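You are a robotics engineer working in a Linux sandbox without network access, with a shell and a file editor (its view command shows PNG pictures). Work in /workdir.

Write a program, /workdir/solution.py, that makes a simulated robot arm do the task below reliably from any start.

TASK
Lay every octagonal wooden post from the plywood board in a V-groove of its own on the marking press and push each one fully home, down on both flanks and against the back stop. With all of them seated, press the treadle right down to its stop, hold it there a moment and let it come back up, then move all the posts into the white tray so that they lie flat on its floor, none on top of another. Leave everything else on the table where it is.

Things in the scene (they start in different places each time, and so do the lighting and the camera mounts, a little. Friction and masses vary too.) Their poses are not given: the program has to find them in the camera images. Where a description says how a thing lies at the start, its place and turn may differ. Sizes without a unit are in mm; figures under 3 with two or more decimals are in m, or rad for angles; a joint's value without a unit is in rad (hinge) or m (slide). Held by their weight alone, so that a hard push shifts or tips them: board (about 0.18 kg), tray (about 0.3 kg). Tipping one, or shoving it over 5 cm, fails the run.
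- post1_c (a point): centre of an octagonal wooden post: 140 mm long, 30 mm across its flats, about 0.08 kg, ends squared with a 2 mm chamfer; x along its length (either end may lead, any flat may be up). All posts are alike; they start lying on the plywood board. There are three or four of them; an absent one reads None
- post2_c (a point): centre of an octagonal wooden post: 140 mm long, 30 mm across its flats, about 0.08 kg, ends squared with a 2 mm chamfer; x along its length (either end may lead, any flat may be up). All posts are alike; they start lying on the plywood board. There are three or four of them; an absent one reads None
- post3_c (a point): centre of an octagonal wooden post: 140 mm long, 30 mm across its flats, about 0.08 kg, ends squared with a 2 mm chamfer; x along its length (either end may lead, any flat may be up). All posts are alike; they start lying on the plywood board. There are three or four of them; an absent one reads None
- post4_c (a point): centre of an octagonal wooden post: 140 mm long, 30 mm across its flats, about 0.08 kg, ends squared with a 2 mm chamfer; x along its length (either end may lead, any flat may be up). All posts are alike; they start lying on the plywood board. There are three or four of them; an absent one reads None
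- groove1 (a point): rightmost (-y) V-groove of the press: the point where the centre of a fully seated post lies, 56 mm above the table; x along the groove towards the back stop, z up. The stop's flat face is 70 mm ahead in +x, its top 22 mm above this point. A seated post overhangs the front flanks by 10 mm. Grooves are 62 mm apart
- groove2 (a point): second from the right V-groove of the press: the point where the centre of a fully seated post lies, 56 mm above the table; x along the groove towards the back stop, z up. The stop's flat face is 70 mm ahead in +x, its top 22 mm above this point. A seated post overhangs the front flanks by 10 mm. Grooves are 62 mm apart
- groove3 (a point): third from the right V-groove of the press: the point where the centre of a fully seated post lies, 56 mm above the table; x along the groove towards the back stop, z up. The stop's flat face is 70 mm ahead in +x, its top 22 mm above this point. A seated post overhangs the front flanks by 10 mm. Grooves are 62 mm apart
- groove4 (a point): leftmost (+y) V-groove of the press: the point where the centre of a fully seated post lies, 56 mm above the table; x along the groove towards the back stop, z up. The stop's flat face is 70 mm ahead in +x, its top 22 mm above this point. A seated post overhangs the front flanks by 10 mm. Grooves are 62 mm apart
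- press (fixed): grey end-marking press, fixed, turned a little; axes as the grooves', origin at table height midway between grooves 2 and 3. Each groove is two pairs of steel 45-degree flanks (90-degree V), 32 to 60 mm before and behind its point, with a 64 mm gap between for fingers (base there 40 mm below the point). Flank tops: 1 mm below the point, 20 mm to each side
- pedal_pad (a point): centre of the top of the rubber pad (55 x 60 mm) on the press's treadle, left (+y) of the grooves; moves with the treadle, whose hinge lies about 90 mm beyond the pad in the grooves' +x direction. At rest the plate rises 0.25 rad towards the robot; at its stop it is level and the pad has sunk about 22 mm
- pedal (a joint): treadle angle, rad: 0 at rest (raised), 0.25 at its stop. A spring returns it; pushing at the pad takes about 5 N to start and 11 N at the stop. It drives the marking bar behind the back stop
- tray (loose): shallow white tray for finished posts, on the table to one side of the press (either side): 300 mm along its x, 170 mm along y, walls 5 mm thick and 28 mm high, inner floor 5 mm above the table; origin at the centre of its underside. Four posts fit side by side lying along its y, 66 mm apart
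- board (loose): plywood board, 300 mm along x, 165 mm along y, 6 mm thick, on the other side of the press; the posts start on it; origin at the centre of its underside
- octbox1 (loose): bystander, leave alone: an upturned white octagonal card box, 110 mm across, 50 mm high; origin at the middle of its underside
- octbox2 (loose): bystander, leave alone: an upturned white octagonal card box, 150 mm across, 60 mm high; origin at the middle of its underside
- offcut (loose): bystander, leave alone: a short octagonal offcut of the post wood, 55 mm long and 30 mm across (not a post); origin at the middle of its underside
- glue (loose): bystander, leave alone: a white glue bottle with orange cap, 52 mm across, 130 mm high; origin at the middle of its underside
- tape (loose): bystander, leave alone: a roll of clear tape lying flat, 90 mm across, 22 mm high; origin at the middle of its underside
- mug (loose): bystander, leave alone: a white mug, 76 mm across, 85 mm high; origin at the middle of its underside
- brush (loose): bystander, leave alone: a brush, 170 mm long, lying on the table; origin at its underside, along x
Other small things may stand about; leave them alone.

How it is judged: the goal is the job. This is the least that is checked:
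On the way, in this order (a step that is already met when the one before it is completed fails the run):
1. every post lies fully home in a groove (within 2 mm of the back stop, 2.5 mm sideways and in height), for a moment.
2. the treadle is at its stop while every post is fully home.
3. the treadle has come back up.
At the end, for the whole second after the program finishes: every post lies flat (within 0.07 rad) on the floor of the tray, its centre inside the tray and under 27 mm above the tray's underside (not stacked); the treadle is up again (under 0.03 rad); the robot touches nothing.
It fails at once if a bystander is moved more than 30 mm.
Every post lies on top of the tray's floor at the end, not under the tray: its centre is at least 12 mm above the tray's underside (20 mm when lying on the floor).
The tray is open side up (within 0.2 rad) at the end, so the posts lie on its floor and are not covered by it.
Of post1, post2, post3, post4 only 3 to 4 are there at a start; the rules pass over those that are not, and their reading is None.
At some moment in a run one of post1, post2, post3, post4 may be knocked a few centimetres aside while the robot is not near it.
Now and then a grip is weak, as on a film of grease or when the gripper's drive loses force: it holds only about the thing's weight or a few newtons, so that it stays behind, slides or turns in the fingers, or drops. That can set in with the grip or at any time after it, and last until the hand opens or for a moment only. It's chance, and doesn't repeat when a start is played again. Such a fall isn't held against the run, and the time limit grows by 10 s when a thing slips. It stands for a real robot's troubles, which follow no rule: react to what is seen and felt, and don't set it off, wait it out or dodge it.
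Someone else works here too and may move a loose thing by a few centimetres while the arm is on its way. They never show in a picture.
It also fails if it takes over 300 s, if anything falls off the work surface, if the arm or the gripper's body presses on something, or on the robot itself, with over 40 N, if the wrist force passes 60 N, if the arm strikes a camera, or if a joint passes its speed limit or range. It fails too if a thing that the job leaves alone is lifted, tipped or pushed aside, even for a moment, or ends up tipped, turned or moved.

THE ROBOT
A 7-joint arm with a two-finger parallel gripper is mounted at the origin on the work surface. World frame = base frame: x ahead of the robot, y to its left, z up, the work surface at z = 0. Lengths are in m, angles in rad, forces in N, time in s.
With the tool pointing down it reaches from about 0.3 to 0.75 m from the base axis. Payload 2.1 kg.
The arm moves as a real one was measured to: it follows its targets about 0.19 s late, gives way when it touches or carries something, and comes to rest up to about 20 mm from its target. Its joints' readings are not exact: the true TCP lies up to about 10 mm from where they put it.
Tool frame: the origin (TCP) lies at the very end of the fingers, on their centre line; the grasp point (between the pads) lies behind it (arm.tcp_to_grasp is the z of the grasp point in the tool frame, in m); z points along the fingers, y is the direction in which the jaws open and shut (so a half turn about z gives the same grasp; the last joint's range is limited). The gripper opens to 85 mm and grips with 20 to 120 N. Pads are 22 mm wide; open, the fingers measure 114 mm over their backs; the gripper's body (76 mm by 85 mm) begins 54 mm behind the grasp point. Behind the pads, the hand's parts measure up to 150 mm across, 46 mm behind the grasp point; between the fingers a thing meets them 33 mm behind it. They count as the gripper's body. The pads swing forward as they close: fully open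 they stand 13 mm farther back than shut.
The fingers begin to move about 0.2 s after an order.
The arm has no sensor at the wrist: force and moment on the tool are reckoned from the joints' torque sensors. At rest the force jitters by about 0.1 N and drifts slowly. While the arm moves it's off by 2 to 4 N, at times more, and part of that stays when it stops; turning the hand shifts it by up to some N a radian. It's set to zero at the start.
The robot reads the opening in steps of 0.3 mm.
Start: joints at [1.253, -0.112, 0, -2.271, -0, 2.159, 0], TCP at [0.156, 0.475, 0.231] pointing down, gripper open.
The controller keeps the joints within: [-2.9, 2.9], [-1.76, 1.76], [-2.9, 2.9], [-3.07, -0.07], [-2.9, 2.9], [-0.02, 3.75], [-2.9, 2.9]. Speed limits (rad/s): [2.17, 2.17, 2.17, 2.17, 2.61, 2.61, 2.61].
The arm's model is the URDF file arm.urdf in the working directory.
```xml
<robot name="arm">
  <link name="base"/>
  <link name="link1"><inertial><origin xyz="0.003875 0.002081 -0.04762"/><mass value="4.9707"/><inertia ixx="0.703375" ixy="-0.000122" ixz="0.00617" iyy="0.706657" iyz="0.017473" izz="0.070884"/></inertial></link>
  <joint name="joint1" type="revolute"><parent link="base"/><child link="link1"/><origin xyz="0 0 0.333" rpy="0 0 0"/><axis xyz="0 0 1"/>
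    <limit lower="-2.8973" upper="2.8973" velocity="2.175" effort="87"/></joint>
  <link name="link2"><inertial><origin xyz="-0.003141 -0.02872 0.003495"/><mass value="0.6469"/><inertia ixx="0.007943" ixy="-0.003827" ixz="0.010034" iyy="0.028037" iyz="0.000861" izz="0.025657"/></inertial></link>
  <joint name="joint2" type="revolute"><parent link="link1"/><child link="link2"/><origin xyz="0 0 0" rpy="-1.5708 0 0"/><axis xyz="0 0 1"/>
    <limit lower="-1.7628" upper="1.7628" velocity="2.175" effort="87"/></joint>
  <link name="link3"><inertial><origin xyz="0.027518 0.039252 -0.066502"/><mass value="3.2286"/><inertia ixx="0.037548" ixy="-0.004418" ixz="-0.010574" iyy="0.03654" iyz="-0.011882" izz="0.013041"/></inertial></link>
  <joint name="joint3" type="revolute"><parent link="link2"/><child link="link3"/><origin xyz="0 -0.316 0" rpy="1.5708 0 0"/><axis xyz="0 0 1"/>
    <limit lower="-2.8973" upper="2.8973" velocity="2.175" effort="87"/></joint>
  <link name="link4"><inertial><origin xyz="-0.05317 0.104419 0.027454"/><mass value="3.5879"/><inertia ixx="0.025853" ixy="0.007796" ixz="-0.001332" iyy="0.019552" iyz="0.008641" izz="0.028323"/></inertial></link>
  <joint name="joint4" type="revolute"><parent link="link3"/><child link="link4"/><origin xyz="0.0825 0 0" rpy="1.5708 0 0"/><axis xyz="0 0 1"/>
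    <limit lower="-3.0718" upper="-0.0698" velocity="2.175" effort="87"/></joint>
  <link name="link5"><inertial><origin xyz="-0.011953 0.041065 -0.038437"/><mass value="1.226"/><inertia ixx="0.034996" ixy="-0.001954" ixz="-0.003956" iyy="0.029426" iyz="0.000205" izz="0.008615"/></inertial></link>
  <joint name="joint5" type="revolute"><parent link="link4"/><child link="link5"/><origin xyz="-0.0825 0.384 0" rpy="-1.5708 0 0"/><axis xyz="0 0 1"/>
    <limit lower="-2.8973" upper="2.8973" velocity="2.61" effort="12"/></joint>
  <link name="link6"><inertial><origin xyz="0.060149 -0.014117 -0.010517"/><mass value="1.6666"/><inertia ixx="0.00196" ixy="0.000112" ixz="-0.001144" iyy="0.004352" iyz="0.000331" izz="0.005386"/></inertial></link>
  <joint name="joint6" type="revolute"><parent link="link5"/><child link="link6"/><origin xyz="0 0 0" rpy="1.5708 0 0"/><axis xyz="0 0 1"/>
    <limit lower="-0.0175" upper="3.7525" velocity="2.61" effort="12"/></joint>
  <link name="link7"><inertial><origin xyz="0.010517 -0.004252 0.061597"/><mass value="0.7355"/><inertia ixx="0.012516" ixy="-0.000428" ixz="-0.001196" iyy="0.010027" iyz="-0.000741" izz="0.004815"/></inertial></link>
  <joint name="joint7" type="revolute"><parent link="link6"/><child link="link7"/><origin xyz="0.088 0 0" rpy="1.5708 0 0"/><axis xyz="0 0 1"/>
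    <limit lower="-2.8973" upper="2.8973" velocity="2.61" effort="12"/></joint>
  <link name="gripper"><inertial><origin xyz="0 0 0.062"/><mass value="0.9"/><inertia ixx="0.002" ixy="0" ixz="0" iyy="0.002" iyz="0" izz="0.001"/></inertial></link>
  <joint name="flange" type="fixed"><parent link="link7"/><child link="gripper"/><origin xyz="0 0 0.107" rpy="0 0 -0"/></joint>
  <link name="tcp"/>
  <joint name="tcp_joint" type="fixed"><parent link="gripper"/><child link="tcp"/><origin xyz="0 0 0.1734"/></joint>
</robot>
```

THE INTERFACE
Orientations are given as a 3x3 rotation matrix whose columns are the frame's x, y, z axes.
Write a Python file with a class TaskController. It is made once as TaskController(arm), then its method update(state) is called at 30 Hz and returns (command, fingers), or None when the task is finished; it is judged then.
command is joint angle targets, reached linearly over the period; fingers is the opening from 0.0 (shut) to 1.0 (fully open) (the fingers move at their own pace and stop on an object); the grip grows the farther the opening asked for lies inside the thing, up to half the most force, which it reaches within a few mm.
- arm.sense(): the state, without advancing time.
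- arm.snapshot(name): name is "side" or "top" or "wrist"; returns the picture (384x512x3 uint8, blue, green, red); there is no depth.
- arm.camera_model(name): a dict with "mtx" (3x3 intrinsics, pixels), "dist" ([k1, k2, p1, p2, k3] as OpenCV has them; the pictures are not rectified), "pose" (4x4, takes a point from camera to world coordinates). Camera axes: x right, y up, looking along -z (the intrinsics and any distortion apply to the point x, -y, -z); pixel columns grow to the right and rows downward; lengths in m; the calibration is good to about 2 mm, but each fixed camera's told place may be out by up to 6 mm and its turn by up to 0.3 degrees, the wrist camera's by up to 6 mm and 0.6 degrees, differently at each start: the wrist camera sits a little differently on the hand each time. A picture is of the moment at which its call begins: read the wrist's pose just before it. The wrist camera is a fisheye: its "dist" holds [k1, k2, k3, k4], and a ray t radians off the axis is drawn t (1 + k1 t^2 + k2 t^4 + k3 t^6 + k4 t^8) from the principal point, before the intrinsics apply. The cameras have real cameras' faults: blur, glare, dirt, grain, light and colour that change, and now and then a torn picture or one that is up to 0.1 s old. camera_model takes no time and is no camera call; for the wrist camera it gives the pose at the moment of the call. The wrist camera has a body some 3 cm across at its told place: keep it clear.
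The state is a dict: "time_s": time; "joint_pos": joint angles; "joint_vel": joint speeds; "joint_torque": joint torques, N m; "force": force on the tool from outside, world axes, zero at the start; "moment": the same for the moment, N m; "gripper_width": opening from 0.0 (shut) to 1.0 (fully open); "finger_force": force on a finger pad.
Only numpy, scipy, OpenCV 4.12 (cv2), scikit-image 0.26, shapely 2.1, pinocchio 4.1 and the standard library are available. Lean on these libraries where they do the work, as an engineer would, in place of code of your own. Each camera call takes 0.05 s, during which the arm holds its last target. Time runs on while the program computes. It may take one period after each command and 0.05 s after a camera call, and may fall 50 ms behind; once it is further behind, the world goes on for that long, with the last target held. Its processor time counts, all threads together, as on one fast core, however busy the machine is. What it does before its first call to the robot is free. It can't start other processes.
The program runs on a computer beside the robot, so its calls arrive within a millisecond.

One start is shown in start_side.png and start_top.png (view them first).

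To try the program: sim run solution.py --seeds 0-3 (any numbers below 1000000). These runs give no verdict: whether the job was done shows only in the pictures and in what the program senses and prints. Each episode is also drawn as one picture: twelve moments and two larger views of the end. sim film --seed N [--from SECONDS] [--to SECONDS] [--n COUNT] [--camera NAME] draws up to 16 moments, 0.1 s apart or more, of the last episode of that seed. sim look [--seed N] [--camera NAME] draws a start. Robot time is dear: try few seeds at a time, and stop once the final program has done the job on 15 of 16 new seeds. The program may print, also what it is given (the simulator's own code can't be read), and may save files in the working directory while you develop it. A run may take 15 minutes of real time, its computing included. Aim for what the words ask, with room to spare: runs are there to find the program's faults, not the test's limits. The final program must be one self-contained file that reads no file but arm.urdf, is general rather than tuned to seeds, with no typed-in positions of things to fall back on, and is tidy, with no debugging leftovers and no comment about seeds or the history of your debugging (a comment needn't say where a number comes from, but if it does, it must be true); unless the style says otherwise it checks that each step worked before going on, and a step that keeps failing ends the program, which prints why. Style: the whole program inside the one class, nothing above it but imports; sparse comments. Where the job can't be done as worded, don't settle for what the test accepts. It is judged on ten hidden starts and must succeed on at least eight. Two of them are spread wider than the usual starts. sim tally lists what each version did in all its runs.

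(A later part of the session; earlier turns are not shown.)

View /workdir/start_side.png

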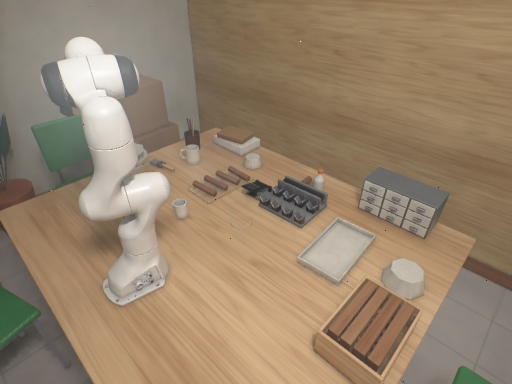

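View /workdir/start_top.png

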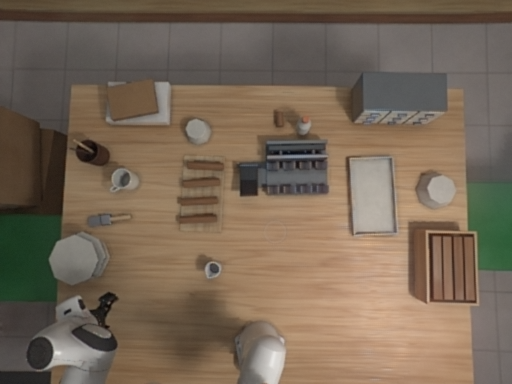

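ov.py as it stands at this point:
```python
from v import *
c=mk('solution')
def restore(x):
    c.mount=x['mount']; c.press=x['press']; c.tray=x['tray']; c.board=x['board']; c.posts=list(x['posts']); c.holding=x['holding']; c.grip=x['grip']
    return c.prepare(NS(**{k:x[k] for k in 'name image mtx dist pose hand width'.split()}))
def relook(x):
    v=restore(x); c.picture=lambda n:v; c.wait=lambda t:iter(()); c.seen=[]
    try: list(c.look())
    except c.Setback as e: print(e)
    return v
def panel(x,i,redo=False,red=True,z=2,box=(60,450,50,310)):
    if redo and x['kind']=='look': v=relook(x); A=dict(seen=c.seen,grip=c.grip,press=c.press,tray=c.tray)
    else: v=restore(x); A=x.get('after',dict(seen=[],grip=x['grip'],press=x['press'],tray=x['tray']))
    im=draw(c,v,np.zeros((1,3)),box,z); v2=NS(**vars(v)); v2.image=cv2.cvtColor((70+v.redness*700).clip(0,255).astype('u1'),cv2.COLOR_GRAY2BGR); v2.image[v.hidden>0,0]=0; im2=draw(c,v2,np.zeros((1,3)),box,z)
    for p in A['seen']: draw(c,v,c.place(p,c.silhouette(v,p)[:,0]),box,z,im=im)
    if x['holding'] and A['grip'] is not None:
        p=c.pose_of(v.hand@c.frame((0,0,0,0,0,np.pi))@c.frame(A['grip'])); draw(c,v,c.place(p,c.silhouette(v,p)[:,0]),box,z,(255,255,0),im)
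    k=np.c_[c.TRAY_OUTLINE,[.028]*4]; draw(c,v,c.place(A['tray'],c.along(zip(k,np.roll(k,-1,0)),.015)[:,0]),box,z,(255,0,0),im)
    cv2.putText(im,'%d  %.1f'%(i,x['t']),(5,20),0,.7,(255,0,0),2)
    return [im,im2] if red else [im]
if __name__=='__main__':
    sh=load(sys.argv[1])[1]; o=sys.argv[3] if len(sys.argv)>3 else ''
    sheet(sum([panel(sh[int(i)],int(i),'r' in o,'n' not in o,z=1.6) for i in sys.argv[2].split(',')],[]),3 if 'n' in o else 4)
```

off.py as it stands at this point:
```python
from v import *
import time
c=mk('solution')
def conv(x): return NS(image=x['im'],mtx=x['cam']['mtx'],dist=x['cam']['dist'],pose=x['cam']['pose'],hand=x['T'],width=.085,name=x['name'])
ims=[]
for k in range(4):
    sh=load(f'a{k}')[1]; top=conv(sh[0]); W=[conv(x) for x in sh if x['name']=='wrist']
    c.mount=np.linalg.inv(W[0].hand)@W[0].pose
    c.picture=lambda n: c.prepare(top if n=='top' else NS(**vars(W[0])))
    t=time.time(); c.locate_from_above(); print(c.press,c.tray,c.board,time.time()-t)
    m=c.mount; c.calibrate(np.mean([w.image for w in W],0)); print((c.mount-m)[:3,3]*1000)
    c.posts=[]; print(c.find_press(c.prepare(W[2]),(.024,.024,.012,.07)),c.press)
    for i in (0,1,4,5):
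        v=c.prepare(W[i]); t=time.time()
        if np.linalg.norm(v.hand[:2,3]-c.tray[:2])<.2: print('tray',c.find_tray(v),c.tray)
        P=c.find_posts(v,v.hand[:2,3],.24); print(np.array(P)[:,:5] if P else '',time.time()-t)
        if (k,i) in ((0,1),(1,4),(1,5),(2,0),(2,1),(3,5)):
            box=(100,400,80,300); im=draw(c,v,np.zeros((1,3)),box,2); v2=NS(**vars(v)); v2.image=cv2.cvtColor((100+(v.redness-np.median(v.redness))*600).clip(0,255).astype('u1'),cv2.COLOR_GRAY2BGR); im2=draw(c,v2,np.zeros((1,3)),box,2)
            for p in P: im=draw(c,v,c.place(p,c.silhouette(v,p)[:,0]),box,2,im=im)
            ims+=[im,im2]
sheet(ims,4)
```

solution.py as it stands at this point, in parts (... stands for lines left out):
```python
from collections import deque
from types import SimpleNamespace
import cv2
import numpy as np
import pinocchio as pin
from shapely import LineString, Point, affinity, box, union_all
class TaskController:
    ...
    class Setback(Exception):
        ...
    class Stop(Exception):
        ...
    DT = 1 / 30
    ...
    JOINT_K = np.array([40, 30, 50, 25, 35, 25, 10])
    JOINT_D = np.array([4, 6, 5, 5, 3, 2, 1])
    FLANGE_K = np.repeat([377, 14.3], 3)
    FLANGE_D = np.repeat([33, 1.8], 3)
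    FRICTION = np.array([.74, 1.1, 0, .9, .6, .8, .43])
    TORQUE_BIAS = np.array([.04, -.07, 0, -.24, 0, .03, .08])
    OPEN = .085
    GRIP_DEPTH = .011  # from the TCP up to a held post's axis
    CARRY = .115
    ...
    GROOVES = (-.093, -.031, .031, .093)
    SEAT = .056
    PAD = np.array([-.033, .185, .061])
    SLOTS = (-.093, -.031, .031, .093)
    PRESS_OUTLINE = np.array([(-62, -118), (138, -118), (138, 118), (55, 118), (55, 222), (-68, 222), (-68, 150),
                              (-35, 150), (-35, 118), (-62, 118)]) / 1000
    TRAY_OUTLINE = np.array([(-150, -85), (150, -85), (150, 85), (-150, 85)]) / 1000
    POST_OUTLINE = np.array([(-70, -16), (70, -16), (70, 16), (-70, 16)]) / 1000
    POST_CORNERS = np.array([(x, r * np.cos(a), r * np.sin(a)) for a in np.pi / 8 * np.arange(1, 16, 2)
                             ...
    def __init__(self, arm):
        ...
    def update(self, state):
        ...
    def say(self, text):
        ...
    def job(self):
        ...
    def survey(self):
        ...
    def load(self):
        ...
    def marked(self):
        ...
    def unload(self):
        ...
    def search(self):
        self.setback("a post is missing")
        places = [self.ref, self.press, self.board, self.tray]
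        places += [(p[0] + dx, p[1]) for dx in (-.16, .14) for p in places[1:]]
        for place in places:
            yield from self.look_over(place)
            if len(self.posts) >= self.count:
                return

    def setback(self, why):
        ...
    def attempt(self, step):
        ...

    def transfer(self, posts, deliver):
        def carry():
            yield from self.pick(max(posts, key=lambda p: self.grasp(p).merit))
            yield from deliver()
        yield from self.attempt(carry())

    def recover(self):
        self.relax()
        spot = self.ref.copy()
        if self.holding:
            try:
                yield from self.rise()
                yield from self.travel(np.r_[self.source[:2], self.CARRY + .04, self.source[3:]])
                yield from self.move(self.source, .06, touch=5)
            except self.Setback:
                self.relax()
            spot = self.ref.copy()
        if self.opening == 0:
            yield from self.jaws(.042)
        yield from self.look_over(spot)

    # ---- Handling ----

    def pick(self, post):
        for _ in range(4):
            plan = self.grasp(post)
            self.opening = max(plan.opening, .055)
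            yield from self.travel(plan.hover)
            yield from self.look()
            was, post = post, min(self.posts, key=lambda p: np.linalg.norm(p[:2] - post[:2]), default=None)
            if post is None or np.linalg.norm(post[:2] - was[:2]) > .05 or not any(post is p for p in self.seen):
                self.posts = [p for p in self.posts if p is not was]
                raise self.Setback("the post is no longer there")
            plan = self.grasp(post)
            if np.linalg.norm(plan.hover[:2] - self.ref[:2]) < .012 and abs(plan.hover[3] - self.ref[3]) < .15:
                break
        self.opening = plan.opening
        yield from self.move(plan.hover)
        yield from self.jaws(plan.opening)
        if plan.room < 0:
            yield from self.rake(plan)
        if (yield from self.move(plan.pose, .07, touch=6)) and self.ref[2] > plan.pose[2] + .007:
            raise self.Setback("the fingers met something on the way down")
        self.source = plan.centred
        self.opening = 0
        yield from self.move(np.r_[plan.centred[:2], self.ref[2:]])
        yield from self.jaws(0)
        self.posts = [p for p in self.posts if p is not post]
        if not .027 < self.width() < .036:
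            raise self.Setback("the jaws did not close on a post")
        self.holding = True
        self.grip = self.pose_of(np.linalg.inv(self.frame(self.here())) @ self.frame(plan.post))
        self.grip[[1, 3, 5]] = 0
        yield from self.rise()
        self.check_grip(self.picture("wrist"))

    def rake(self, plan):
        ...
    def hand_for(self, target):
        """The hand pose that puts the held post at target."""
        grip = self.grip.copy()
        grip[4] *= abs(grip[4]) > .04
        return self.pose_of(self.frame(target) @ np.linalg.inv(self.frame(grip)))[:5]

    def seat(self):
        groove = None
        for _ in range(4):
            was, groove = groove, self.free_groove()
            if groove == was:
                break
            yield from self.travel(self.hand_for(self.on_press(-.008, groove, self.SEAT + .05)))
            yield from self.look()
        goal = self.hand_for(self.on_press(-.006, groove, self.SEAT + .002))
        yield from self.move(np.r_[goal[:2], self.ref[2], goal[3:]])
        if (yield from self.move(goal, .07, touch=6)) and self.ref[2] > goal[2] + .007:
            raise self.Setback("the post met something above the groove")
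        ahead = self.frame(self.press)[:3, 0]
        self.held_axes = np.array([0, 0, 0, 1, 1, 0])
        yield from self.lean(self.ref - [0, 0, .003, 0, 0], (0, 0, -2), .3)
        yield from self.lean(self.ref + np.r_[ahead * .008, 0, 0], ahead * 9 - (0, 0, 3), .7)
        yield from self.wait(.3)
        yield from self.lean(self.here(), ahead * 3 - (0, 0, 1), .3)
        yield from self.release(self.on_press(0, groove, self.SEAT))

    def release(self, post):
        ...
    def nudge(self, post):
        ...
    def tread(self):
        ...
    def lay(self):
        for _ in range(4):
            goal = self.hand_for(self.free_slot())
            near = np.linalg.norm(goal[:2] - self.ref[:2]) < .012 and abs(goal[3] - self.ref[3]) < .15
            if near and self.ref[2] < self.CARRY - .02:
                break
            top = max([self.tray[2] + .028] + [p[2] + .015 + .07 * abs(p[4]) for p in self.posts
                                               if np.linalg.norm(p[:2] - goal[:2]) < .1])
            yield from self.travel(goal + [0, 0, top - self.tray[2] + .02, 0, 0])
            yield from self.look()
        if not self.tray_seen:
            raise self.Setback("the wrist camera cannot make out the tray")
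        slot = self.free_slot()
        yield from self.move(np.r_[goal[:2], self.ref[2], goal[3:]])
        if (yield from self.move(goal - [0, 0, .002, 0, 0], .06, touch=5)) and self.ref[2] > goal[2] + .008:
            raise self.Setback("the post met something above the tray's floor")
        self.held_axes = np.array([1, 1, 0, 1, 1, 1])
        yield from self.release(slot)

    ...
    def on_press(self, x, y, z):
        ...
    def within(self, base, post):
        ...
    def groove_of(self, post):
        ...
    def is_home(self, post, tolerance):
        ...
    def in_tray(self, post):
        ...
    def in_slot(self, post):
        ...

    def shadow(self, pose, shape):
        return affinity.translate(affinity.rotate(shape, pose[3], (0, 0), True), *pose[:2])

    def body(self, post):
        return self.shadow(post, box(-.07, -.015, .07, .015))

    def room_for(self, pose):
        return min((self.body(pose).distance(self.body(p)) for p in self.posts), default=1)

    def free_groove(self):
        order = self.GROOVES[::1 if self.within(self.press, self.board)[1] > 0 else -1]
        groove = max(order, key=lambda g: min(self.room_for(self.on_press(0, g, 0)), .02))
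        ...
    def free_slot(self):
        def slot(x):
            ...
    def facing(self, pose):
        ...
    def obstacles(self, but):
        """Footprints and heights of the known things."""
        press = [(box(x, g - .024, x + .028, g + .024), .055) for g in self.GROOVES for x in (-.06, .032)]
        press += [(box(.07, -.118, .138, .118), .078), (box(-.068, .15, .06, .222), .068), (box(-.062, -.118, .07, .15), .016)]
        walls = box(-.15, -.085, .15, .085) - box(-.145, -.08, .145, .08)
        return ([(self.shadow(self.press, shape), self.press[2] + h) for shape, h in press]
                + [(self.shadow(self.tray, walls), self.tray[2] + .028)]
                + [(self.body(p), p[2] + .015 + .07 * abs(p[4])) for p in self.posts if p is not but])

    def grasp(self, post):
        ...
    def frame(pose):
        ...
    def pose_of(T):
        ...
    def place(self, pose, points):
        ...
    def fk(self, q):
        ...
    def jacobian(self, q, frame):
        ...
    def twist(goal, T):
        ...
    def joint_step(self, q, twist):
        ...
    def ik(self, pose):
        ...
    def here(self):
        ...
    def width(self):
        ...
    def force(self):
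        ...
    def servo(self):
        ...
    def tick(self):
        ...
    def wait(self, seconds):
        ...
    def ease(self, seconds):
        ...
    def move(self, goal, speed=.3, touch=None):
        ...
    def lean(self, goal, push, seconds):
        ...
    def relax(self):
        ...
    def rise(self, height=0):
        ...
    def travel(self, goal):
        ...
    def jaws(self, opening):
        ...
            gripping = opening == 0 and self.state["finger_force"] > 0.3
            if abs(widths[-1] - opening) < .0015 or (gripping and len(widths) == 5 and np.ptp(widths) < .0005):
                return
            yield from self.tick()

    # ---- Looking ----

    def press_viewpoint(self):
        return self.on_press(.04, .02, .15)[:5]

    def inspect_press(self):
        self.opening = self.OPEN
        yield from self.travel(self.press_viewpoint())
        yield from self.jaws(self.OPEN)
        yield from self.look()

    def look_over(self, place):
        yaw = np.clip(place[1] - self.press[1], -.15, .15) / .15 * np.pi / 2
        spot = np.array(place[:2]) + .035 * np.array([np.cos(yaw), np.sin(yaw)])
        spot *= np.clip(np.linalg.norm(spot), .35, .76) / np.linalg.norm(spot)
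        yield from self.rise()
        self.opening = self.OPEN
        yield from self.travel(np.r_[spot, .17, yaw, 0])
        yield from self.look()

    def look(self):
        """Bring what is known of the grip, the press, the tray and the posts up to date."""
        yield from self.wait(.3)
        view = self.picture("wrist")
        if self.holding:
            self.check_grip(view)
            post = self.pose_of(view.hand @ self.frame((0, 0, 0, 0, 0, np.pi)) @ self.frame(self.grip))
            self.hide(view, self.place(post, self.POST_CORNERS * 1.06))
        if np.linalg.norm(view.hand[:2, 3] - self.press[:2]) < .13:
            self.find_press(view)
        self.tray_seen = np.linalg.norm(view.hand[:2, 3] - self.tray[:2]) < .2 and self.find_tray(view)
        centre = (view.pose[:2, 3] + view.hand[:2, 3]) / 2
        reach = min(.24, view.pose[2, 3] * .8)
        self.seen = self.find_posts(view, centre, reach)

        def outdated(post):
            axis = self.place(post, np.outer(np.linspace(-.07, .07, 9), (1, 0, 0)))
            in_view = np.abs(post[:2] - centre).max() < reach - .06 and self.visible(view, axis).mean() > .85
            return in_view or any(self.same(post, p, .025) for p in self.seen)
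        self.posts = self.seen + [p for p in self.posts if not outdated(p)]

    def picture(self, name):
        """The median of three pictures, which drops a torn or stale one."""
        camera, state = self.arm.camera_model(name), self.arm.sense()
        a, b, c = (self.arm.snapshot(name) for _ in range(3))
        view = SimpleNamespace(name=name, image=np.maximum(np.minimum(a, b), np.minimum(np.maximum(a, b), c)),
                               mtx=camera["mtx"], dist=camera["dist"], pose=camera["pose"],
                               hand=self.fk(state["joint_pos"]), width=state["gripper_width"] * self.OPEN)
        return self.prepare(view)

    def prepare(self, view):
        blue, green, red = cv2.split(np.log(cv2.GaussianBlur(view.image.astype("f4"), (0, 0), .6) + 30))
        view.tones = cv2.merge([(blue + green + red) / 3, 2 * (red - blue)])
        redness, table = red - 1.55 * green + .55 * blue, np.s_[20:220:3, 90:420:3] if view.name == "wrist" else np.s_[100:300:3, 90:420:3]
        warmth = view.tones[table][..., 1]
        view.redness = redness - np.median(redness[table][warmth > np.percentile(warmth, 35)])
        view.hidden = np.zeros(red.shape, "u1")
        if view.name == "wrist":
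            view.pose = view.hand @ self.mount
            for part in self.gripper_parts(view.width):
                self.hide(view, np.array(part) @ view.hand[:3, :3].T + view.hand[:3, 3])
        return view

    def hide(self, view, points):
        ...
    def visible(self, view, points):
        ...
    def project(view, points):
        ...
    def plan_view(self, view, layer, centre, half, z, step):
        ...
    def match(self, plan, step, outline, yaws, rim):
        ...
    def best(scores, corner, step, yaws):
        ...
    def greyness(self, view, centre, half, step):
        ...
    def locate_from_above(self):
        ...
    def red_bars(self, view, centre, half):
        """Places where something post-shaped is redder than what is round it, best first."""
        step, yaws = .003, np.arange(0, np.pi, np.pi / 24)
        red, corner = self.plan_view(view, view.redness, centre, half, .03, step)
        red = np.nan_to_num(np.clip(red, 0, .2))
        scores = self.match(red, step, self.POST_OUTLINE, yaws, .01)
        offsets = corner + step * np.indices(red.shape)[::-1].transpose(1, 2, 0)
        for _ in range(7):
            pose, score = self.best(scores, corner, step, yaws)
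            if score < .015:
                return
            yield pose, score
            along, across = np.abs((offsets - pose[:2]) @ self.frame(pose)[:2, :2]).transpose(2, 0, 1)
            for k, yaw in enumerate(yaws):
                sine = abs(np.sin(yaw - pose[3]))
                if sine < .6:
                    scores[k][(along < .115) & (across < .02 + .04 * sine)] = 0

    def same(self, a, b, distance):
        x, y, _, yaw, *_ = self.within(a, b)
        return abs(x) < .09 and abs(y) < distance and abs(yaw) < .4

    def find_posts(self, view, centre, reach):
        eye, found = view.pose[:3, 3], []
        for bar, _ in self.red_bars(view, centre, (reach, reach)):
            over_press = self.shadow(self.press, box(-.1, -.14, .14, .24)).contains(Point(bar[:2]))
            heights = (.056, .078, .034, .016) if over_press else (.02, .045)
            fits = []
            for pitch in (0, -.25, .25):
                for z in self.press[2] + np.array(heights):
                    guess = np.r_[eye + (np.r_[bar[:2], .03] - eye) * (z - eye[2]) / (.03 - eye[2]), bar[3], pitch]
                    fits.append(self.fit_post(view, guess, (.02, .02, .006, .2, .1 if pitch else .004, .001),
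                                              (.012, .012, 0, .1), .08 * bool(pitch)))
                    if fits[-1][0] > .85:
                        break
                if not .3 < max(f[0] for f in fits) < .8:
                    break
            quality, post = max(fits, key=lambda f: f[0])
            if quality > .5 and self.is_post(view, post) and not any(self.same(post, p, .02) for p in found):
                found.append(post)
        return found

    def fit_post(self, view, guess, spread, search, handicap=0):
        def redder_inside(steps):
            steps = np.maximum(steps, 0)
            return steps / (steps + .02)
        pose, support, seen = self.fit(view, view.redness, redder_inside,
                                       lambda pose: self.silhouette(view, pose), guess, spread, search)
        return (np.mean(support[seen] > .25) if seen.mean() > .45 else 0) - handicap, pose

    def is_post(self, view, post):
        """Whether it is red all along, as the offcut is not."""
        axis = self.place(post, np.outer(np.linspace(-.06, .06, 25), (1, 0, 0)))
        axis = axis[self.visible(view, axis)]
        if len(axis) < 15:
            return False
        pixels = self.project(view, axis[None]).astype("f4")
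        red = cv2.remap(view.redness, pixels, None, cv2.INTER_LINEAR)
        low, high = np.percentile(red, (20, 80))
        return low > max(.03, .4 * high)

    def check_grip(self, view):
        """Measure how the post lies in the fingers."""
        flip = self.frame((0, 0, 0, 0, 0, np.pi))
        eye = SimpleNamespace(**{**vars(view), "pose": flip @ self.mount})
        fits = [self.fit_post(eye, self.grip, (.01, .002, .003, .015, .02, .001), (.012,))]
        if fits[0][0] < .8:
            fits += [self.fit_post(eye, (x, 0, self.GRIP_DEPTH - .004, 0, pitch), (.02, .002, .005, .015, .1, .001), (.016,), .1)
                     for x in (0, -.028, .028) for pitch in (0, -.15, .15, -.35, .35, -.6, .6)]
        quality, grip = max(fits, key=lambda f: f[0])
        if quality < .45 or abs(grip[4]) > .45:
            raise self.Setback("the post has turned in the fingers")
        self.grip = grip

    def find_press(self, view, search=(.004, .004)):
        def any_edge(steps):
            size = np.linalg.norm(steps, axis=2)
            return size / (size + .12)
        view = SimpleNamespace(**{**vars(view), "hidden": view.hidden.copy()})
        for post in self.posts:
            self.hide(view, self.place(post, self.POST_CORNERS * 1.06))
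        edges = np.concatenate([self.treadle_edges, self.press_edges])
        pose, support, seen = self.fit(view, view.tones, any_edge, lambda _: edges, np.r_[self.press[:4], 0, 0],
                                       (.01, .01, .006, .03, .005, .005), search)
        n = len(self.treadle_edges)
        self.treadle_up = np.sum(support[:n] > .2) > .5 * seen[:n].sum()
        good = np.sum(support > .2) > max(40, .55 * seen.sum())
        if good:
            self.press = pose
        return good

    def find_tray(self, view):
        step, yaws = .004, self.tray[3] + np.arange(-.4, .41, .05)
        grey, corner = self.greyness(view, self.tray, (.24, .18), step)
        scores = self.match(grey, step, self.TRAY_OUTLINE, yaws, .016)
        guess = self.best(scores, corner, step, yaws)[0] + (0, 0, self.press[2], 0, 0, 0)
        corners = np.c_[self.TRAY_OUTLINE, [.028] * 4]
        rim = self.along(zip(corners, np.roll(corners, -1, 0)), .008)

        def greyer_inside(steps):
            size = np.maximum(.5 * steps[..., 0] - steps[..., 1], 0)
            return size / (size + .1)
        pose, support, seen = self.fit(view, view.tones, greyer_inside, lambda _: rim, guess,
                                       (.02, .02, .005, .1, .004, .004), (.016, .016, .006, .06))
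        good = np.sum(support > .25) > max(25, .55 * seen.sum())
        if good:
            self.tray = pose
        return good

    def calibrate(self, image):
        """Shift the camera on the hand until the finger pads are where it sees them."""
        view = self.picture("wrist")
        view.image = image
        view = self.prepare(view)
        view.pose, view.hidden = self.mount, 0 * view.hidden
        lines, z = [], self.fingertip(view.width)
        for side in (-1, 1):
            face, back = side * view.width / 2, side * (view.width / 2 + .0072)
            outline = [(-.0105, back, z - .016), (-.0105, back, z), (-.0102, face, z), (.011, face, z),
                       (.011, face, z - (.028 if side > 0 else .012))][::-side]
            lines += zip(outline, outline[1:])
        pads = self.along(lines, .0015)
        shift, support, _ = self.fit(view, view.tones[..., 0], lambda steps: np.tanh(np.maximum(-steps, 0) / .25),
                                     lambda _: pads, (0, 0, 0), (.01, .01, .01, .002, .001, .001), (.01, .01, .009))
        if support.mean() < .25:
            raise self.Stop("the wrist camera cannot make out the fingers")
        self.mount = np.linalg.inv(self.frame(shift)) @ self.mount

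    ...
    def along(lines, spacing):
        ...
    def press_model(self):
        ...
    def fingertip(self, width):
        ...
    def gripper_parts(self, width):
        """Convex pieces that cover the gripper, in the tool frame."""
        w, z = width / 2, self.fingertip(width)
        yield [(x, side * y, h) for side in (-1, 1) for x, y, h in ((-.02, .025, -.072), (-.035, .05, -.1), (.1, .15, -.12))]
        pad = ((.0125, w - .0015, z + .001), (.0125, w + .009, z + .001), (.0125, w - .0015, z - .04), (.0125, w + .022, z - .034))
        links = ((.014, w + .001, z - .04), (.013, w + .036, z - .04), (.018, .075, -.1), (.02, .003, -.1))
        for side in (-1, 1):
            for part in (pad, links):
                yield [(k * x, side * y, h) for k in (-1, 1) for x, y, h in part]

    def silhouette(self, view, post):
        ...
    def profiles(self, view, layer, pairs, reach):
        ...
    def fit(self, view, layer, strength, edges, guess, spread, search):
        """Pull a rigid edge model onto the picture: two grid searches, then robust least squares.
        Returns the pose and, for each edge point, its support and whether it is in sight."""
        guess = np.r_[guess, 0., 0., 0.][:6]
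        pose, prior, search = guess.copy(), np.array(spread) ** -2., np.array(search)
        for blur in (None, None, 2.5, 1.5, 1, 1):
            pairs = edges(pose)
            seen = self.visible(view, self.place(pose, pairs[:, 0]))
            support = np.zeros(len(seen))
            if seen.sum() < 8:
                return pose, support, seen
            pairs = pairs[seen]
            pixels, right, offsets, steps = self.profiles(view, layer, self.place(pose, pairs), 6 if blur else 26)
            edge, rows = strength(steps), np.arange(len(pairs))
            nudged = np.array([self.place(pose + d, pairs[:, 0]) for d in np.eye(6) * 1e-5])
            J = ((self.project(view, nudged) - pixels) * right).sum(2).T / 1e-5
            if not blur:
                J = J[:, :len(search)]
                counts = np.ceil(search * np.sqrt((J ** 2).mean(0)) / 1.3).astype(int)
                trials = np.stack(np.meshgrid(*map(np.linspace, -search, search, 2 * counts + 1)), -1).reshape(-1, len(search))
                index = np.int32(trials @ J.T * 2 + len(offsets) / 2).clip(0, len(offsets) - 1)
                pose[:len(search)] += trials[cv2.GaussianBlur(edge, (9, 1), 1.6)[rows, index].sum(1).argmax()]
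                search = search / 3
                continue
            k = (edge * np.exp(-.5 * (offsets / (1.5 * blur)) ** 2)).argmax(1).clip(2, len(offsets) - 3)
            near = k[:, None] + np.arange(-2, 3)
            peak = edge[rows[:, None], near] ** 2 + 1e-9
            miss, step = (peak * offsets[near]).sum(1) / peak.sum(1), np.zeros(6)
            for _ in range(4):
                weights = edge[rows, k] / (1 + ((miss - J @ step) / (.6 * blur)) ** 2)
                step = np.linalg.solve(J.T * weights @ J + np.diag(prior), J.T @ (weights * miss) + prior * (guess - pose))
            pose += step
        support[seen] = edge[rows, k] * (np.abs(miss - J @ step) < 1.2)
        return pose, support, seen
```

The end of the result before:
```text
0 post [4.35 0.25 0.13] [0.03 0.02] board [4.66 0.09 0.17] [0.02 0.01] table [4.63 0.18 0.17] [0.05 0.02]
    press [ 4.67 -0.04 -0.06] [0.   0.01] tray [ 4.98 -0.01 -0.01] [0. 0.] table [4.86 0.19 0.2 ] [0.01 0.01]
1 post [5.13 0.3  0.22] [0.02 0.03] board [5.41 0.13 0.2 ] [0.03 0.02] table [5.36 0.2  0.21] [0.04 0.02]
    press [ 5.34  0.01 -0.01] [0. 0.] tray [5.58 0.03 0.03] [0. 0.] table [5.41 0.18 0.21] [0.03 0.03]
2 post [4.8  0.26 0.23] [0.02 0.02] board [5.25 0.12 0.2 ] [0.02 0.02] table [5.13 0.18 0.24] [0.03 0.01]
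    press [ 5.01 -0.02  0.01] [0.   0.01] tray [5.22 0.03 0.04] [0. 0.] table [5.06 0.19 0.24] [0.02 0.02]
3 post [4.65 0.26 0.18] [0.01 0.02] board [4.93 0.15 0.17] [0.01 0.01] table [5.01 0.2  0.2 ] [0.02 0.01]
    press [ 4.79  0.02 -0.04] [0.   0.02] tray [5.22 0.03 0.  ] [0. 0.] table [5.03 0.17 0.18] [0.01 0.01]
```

```bash
cd /workdir; cat > ed.py <<'E'
def rep(s,a,b,new):
    i=s.index(a); j=s.index(b,i); return s[:i]+new+s[j:]
def sub(s,a,b):
    assert s.count(a)==1,(s.count(a),a); return s.replace(a,b)
E
python3 - <<'E'
from ed import *
s=open('solution.py').read()
s=rep(s,"    def press_viewpoint","    def picture",'''    def press_viewpoint(self):
        return self.on_press(.06, .02, .15)[:5]

    def inspect_press(self):
        yield from self.scan(self.press_viewpoint())

    def look_over(self, place):
        yaw = np.clip(place[1] - self.press[1], -.15, .15) / .15 * np.pi / 2
        spot = np.array(place[:2]) + .05 * np.array([np.cos(yaw), np.sin(yaw)])
        spot *= np.clip(np.linalg.norm(spot), .35, .76) / np.linalg.norm(spot)
        yield from self.scan(np.r_[spot, .17, yaw, 0])

    def scan(self, viewpoint):
        """Find afresh all the posts below a high viewpoint."""
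        yield from self.rise()
        self.opening = self.OPEN
        yield from self.travel(viewpoint)
        yield from self.jaws(self.OPEN)
        view = yield from self.look()
        centre, reach = .7 * view.pose[:2, 3] + .3 * view.hand[:2, 3], .25
        found = self.find_posts(view, centre, reach)

        def outdated(post):
            in_view = np.abs(post[:2] - centre).max() < reach - .08 and self.visible(view, self.place(post, self.POST_CORNERS)).all()
            return in_view or any(self.same(post, p, .025) for p in found)
        self.posts = found + [p for p in self.posts if not outdated(p)]

    def look(self):
        """Take a picture and bring the grip, the press and the tray up to date."""
        yield from self.wait(.3)
        view = self.picture("wrist")
        if self.holding:
            self.check_grip(view)
            post = self.pose_of(view.hand @ self.frame((0, 0, 0, 0, 0, np.pi)) @ self.frame(self.grip))
            self.hide(view, self.place(post, self.POST_CORNERS * 1.06))
        if np.linalg.norm(view.hand[:2, 3] - self.press[:2]) < .12:
            self.find_press(view)
        self.tray_seen = np.linalg.norm(view.hand[:2, 3] - self.tray[:2]) < .15 and self.find_tray(view)
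        return view

''')
s=rep(s,"        view.tones = ","        view.hidden = np.zeros",'''        view.tones = cv2.merge([(blue + green + red) / 3, 2 * (red - blue), red - 1.55 * green + .55 * blue])
''')
s=sub(s,'''        red, corner = self.plan_view(view, view.redness, centre, half, .03, step)
        red = np.nan_to_num(np.clip(red, 0, .2))
''','''        red, corner = self.plan_view(view, view.tones[..., 2], centre, half, .03, step)
        red = np.nan_to_num(np.clip(red - np.nanpercentile(red, 60), 0, .2))
''')
s=rep(s,"    def find_posts","    def find_press",'''    def find_posts(self, view, centre, reach):
        found = []
        for bar, _ in self.red_bars(view, centre, (reach, reach)):
            quality, post = 0, None
            for fit in self.post_hypotheses(view, bar):
                quality, post = max((quality, post), fit, key=lambda f: f[0])
                if quality > .85:
                    break
            if quality > .62 and not any(self.same(post, p, .02) for p in found):
                found.append(post)
        return found

    def post_hypotheses(self, view, bar):
        """Fits for a red bar as a post in a groove, lying level, or leaning, the likeliest first."""
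        def at(z, pitch=0):
            eye = view.pose[:3, 3]
            return np.r_[eye + (np.r_[bar[:2], .03] - eye) * (z + self.press[2] - eye[2]) / (.03 - eye[2]), bar[3], pitch, 0]
        x, y, _, yaw, *_ = self.within(self.press, at(self.SEAT))
        groove = min(self.GROOVES, key=lambda g: abs(g - y))
        if abs(y - groove) < .014 and abs(yaw) < .16 and -.04 < x < .02:
            yield self.fit_seated(view, min(x, 0), groove, .016)
        heights = (.07, .085, .055, .033, .016) if abs(x - .02) < .13 and abs(y - .05) < .2 else (.02, .045)
        for pitch in (0, -.25, .25):
            for z in heights:
                quality, post = self.fit_post(view, at(z, pitch), (.02, .02, .01, .2, .1 if pitch else .01, .001), (.012, .012, 0, .1))
                yield (quality - (.12 if pitch else .04)) * (post[2] > self.press[2] + .005), post
            if quality < .2 and not pitch and bar[4] < .03:
                return

    def fit_seated(self, view, x, groove, reach):
        T = self.frame(self.press)
        eye = SimpleNamespace(**{**vars(view), "pose": np.linalg.inv(T) @ view.pose})
        quality, post = self.fit_post(eye, (x, groove, self.SEAT), (.02, .001, .0005, .01, .004, .001), (reach,), 1, True)
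        return quality, self.pose_of(T @ self.frame(post))

    def track(self, view, post):
        """A known post's pose from close by, where only its near end may show; None if it has moved."""
        groove = self.groove_of(post)
        if groove is not None:
            quality, post = self.fit_seated(view, self.within(self.press, post)[0], groove, .008)
        else:
            quality, post = self.fit_post(view, post, (.01, .01, .001, .1, .01, .001), (.008, .008, 0, .04), 1)
        return post if quality > .6 else None

    def fit_post(self, view, guess, spread, search, ends_needed=2, seated=False):
        """Fit a post's outline. The quality is how well its sides and its worse end show."""
        def redder_inside(steps):
            red, size = np.maximum(steps[..., 2], 0), np.linalg.norm(steps, axis=2)
            return red / (red + .008) * size / (size + .05)

        def edges(pose):
            pairs = self.silhouette(view, pose)
            x = np.abs(pairs[:, 0, 0])
            return pairs[(x < .028) | (x > .063)] if seated else pairs  # the steel flanks mirror the post
        pose, support, seen, points = self.fit(view, view.tones, redder_inside, edges, guess, spread, search)
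        end, shows = np.abs(points[:, 0]) > .0679, support > .22
        ends = [shows[part & seen].mean() for part in (end & (points[:, 0] > 0), end & (points[:, 0] < 0))
                if (part & seen).sum() > .4 * part.sum()]
        sides = [shows[part].mean() for part in (~end & seen & (points[:, 1] > 0), ~end & seen & (points[:, 1] < 0))
                 if part.sum() > 4]
        if len(ends) < ends_needed or len(sides) < 2:
            return 0, pose
        return .45 * min(ends) + .33 * max(sides) + .22 * min(sides), pose

    def check_grip(self, view):
        """Measure how the post lies in the fingers."""
        eye = SimpleNamespace(**{**vars(view), "pose": self.frame((0, 0, 0, 0, 0, np.pi)) @ self.mount})
        fits = [self.fit_post(eye, self.grip, (.01, .002, .001, .015, .01, .001), (.012,), 1)]
        if fits[0][0] < .75:
            for x in (0, -.028, .028):
                for pitch in (0, -.2, .2, -.4, .4, -.65, .65):
                    quality, grip = self.fit_post(eye, (x, 0, self.GRIP_DEPTH - .004, 0, pitch),
                                                  (.02, .002, .003, .015, .06, .001), (.016,), 1)
                    fits.append((quality - .1 - .15 * abs(pitch), grip))
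        quality, grip = max(fits, key=lambda f: f[0])
        if quality < .45 or abs(grip[4]) > .5:
            raise self.Setback("the post has turned in the fingers")
        self.grip = grip

''')
s=sub(s,"            if quality < .2 and not pitch and bar[4] < .03:\n                return\n","")
s=sub(s,'''            quality, post = 0, None
            for fit in self.post_hypotheses(view, bar):
                quality, post = max((quality, post), fit, key=lambda f: f[0])
                if quality > .85:
''','''            quality, post = 0, None
            for i, fit in enumerate(self.post_hypotheses(view, bar)):
                quality, post = max((quality, post), fit, key=lambda f: f[0])
                if quality > .82 or (i > 4 and quality < .3):
''')
s=sub(s,"pose, support, seen = self.fit(view, view.tones, any_edge","pose, support, seen, _ = self.fit(view, view.tones, any_edge")
s=sub(s,"pose, support, seen = self.fit(view, view.tones, greyer_inside, lambda _: rim, guess,\n","pose, support, seen, _ = self.fit(view, view.tones, greyer_inside, lambda _: rim, guess,\n   ")
s=sub(s,"shift, support, _ = self","shift, support, *_ = self")
s=sub(s,"                return pose, support, seen\n","                return pose, support, seen, points\n")
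s=sub(s,"< 1.2)\n        return pose, support, seen","< 1.3)\n        return pose, support, seen, points")
s=sub(s,"            seen = self.visible(view, self.place(pose, pairs[:, 0]))","            points = pairs[:, 0]\n            seen = self.visible(view, self.place(pose, points))")
s=sub(s,"for each edge point, its support and whether it is in sight","for each edge point, its support, whether it is in sight, and its place on the model")
s=sub(s,"(-.02, .025, -.072)","(-.0155, .025, -.072)")
s=sub(s,'''        if good:
            self.tray = pose
''','''        if good:
            shift = self.frame(pose) @ np.linalg.inv(self.frame(self.tray))
            self.posts = [self.pose_of(shift @ self.frame(p)) if self.in_tray(p) else p for p in self.posts]
            self.tray = pose
''')
s=rep(s,"    def pick(","        self.opening = plan.opening\n",'''    def pick(self, post):
        plan = self.grasp(post)
        self.opening = max(plan.opening, .055)
        yield from self.travel(plan.hover)
        post = self.track((yield from self.look()), post)
        if post is None:
            raise self.Setback("the post is not where it was")
        plan = self.grasp(post)
''')
s=sub(s,"self.posts = [p for p in self.posts if p is not post]","self.posts = self.others(post)")
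s=sub(s,"for p in self.posts if p is not but])","for p in self.others(but)])")
s=sub(s,"    def room_for(",'''    def others(self, post):
        return [p for p in self.posts if np.linalg.norm(p[:3] - post[:3]) > .02]

    def room_for(''')
s=rep(s,"        groove = None\n","        goal = self.hand_for(self.on_press(-.006",'''        groove = self.free_groove()
        yield from self.travel(self.hand_for(self.on_press(-.006, groove, self.SEAT + .05)))
        yield from self.look()
''')
s=sub(s,"self.ref[2] > goal[2] + .007","self.ref[2] > goal[2] + .011")
s=sub(s,"self.ref[2] > goal[2] + .008","self.ref[2] > goal[2] + .011")
s=sub(s,"abs(grip[4]) > .04","abs(grip[4]) > .08")
s=rep(s,"    def recover(","    # ---- Handling",'''    def recover(self):
        """Put back what is held, let go, and look at where things went wrong."""
        self.relax()
        spots = [self.ref]
        if self.holding:
            try:
                yield from self.rise(self.CARRY + .04)
                yield from self.travel(np.r_[self.source[:2], self.ref[2], self.source[3:]])
                yield from self.move(self.source, .08, touch=5)
            except self.Setback:
                self.relax()
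            self.holding = False
            spots = [self.ref] + spots * bool(np.linalg.norm(self.ref[:2] - spots[0][:2]) > .08)
        if self.opening == 0 and self.width() > .01:
            yield from self.jaws(self.width() + .012)
        for spot in spots:
            yield from self.look_over(spot)

''')
s=sub(s,'''    def look_over(self, place):
''','''    def look_over(self, place):
        if np.linalg.norm(place[:2] - self.press[:2]) < .11:
            return (yield from self.inspect_press())
''')
s=sub(s,"places += [(p[0] + dx, p[1]) for","places += [p[:2] + (dx, 0) for")
open('solution.py','w').write(s)

d=open('dev.txt').read()
d=rep(d,"    def look(s):","    def nudge",'''    def look(s):
        s.seen=[]
        try: v=yield from super().look()
        finally:
            s.shots[-1].update(kind='look',after=dict(press=s.press,tray=s.tray,seen=s.seen,grip=getattr(s,'grip',None)))
        s.note('look#%d'%(len(s.shots)-1),'at',s.ref*1000,'press',s.press*1000,'tray',s.tray[:4]*1000,s.tray_seen,'grip',s.grip[:5]*1000 if s.holding else '', 'known',len(s.posts))
        return v
    def tell(s,p):
        g=s.groove_of(p); s.seen.append(p)
        s.note('     ',*(('groove',(s.within(s.press,p)[:5]-[0,g,.056,0,0])*1000) if g is not None else ('tray',s.within(s.tray,p)[:5]*1000) if s.in_tray(p) else ('loose',p[:5]*1000)))
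    def find_posts(s,*a):
        r=super().find_posts(*a); s.shots[-1]['scan']=a[1:]
        for p in r: s.tell(p)
        return r
    def track(s,v,p):
        r=super().track(v,p); s.shots[-1]['track']=p
        if r is not None: s.tell(r)
        return r
''')
open('dev.txt','w').write(d)
o=open('ov.py').read()
o=sub(o,"    try: list(c.look())\n","    try:\n        list(c.look())\n        if 'track' in x: c.seen=[p for p in [c.track(v,x['track'])] if p is not None]\n        elif 'scan' in x or v.hand[2,3]>.14: c.seen=c.find_posts(v,.7*v.pose[:2,3]+.3*v.hand[:2,3],.25)\n")
o=sub(o,"v.redness*700","(v.tones[...,2]-np.median(v.tones[...,2]))*700")
open('ov.py','w').write(o)
E
sed -i 's/(100+(v.redness-np.median(v.redness))\*600)/(v.tones[...,2]*600)/' off.py
python3 off.py | grep -v '^\[ 0' ; python3 - <<'E'
from ov import *
np.set_printoptions(precision=1,suppress=True)
sh=load('c_0')[1]
f=c.fit_post
def g(*a,**k):
    r=f(*a,**k); print('   q %.2f'%r[0],r[1][:5]*1000); return r
c.fit_post=g
for i in (5,6,8,9,14,15): 
    print(i); x=sh[i]; v=restore(x); c.grip=np.array([0,0,.011,0,0,0]); c.check_grip(v)
for i in (16,20):
    print(i); v=restore(sh[i]); c.press=sh[i]['after']['press']
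    for gr in c.GROOVES: c.fit_seated(v,0,gr,.008)
E
```

```text
[-0.922  -3.292   3.3819]
True [ 0.4394 -0.0719  0.0007 -0.085  -0.0007 -0.0019]
[[ 0.3717  0.3206  0.0196  1.6315 -0.0022]
 [ 0.296   0.3141  0.02    1.5085 -0.0009]
 [ 0.4439  0.3088  0.0208  1.5591 -0.0011]
 [ 0.5129  0.3248  0.0203  1.6217 -0.0017]
 [ 0.3988  0.1583  0.0594  1.4583 -0.0007]] 0.2362523078918457
[[ 0.2952  0.3143  0.0183  1.4988 -0.0021]
 [ 0.5118  0.3222  0.0239  1.6194 -0.0025]
 [ 0.4428  0.3094  0.0212  1.5656 -0.0025]] 0.2670705318450928
tray True [ 0.3957 -0.3283  0.0028 -0.007  -0.0009 -0.0007]
[[ 0.4033 -0.1312  0.0401  1.6918  0.0011]] 0.40206456184387207
tray True [ 0.3956 -0.3279  0.0023 -0.006  -0.0015 -0.001 ]
 0.4437122344970703
[-1.6407  2.5843  4.4465]
True [ 0.5737 -0.1284  0.0048 -0.173  -0.003  -0.0022]
[[ 0.5413  0.2716  0.026   1.591  -0.0014]
 [ 0.6151  0.2783  0.0273  1.6044 -0.0004]
 [ 0.4754  0.2643  0.0252  1.4745 -0.0006]
 [ 0.3987  0.2732  0.0228  1.6413 -0.0004]] 0.18142962455749512
[[ 0.5401  0.2718  0.0257  1.5922 -0.0027]
 [ 0.4744  0.2642  0.0249  1.4755 -0.0009]
 [ 0.4809  0.3254  0.0293  0.0225 -0.0002]] 0.2431502342224121
tray True [ 0.5089 -0.3822  0.0051 -0.0881  0.0008 -0.0036]
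 0.349776029586792
tray True [ 0.5095 -0.38    0.0034 -0.0864  0.0007 -0.0024]
[[ 0.6616 -0.2839  0.0444  0.017   0.    ]] 0.2508275508880615
[-2.2284  1.5135  0.8511]
True [ 0.5548 -0.032   0.0039 -0.1578 -0.0009  0.002 ]
[[ 0.6161  0.3443  0.026   1.3983 -0.002 ]
 [ 0.5408  0.3596  0.0256  1.4444 -0.0015]
 [ 0.4714  0.3548  0.0263  1.4496 -0.0008]] 0.19992589950561523
[[0.6188 0.3437 0.0177 1.3564 0.1254]] 0.28592967987060547
tray True [ 0.5106 -0.2961  0.0031 -0.079  -0.0007 -0.0005]
 0.13742375373840332
tray True [ 0.5266 -0.3055  0.0031 -0.0771 -0.0015 -0.0007]
 0.07552146911621094
[2.1365 0.9344 5.2979]
True [ 0.6293 -0.0479  0.0031 -0.1255 -0.0029 -0.0006]
tray True [ 0.5417  0.3694  0.0043 -0.0411 -0.0007  0.0001]
 0.09170961380004883
tray True [ 0.5412  0.3694  0.0037 -0.0399  0.     -0.    ]
 0.09283089637756348
[[ 0.6504 -0.304   0.024   1.6123  0.0016]
 [ 0.5875 -0.3148  0.0243  1.6395  0.0016]
 [ 0.4391 -0.3184  0.0239  1.5172  0.0021]
 [ 0.5113 -0.3111  0.0254  1.686   0.0008]] 0.19475865364074707
[[ 0.6505 -0.3031  0.0237  1.6148  0.0023]
 [ 0.44   -0.3175  0.0247  1.5182  0.0025]
 [ 0.5116 -0.3104  0.0244  1.6894  0.0019]] 0.21087098121643066
5
   q 1.00 [-0.6 -0.3 10.6  4.3 -1.1]
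6
   q 0.95 [-0.9 -0.4 10.8 -0.7 -1. ]
8
   q 1.00 [ 0.5 -0.3 10.5  3.5 -2.4]
9
   q 1.00 [ 0.5 -0.1 10.9  3.8 -0.7]
14
   q 1.00 [-0.8 -0.4 10.6  2.7 -1.7]
15
   q 1.00 [-1.  -0.3 11.   3.4 -0.3]
16
   q 0.81 [ -0.2 -92.5  56.2   5.3  -0.5]
   q 1.00 [  0.5 -31.   56.   -0.4  -0.1]
   q 0.99 [ 0.2 31.1 56.  -0.4 -0.1]
   q 0.31 [ 9.3 92.4 55.8  2.3 -0.2]
20
   q 1.00 [ -0.2 -93.4  56.1   1.7  -0.1]
   q 0.90 [  0.4 -30.3  56.3   4.9  -0.8]
   q 1.00 [-0.2 31.5 56.  -0.3 -0. ]
   q 0.29 [ 1.  93.1 56.   0.3  0. ]
```

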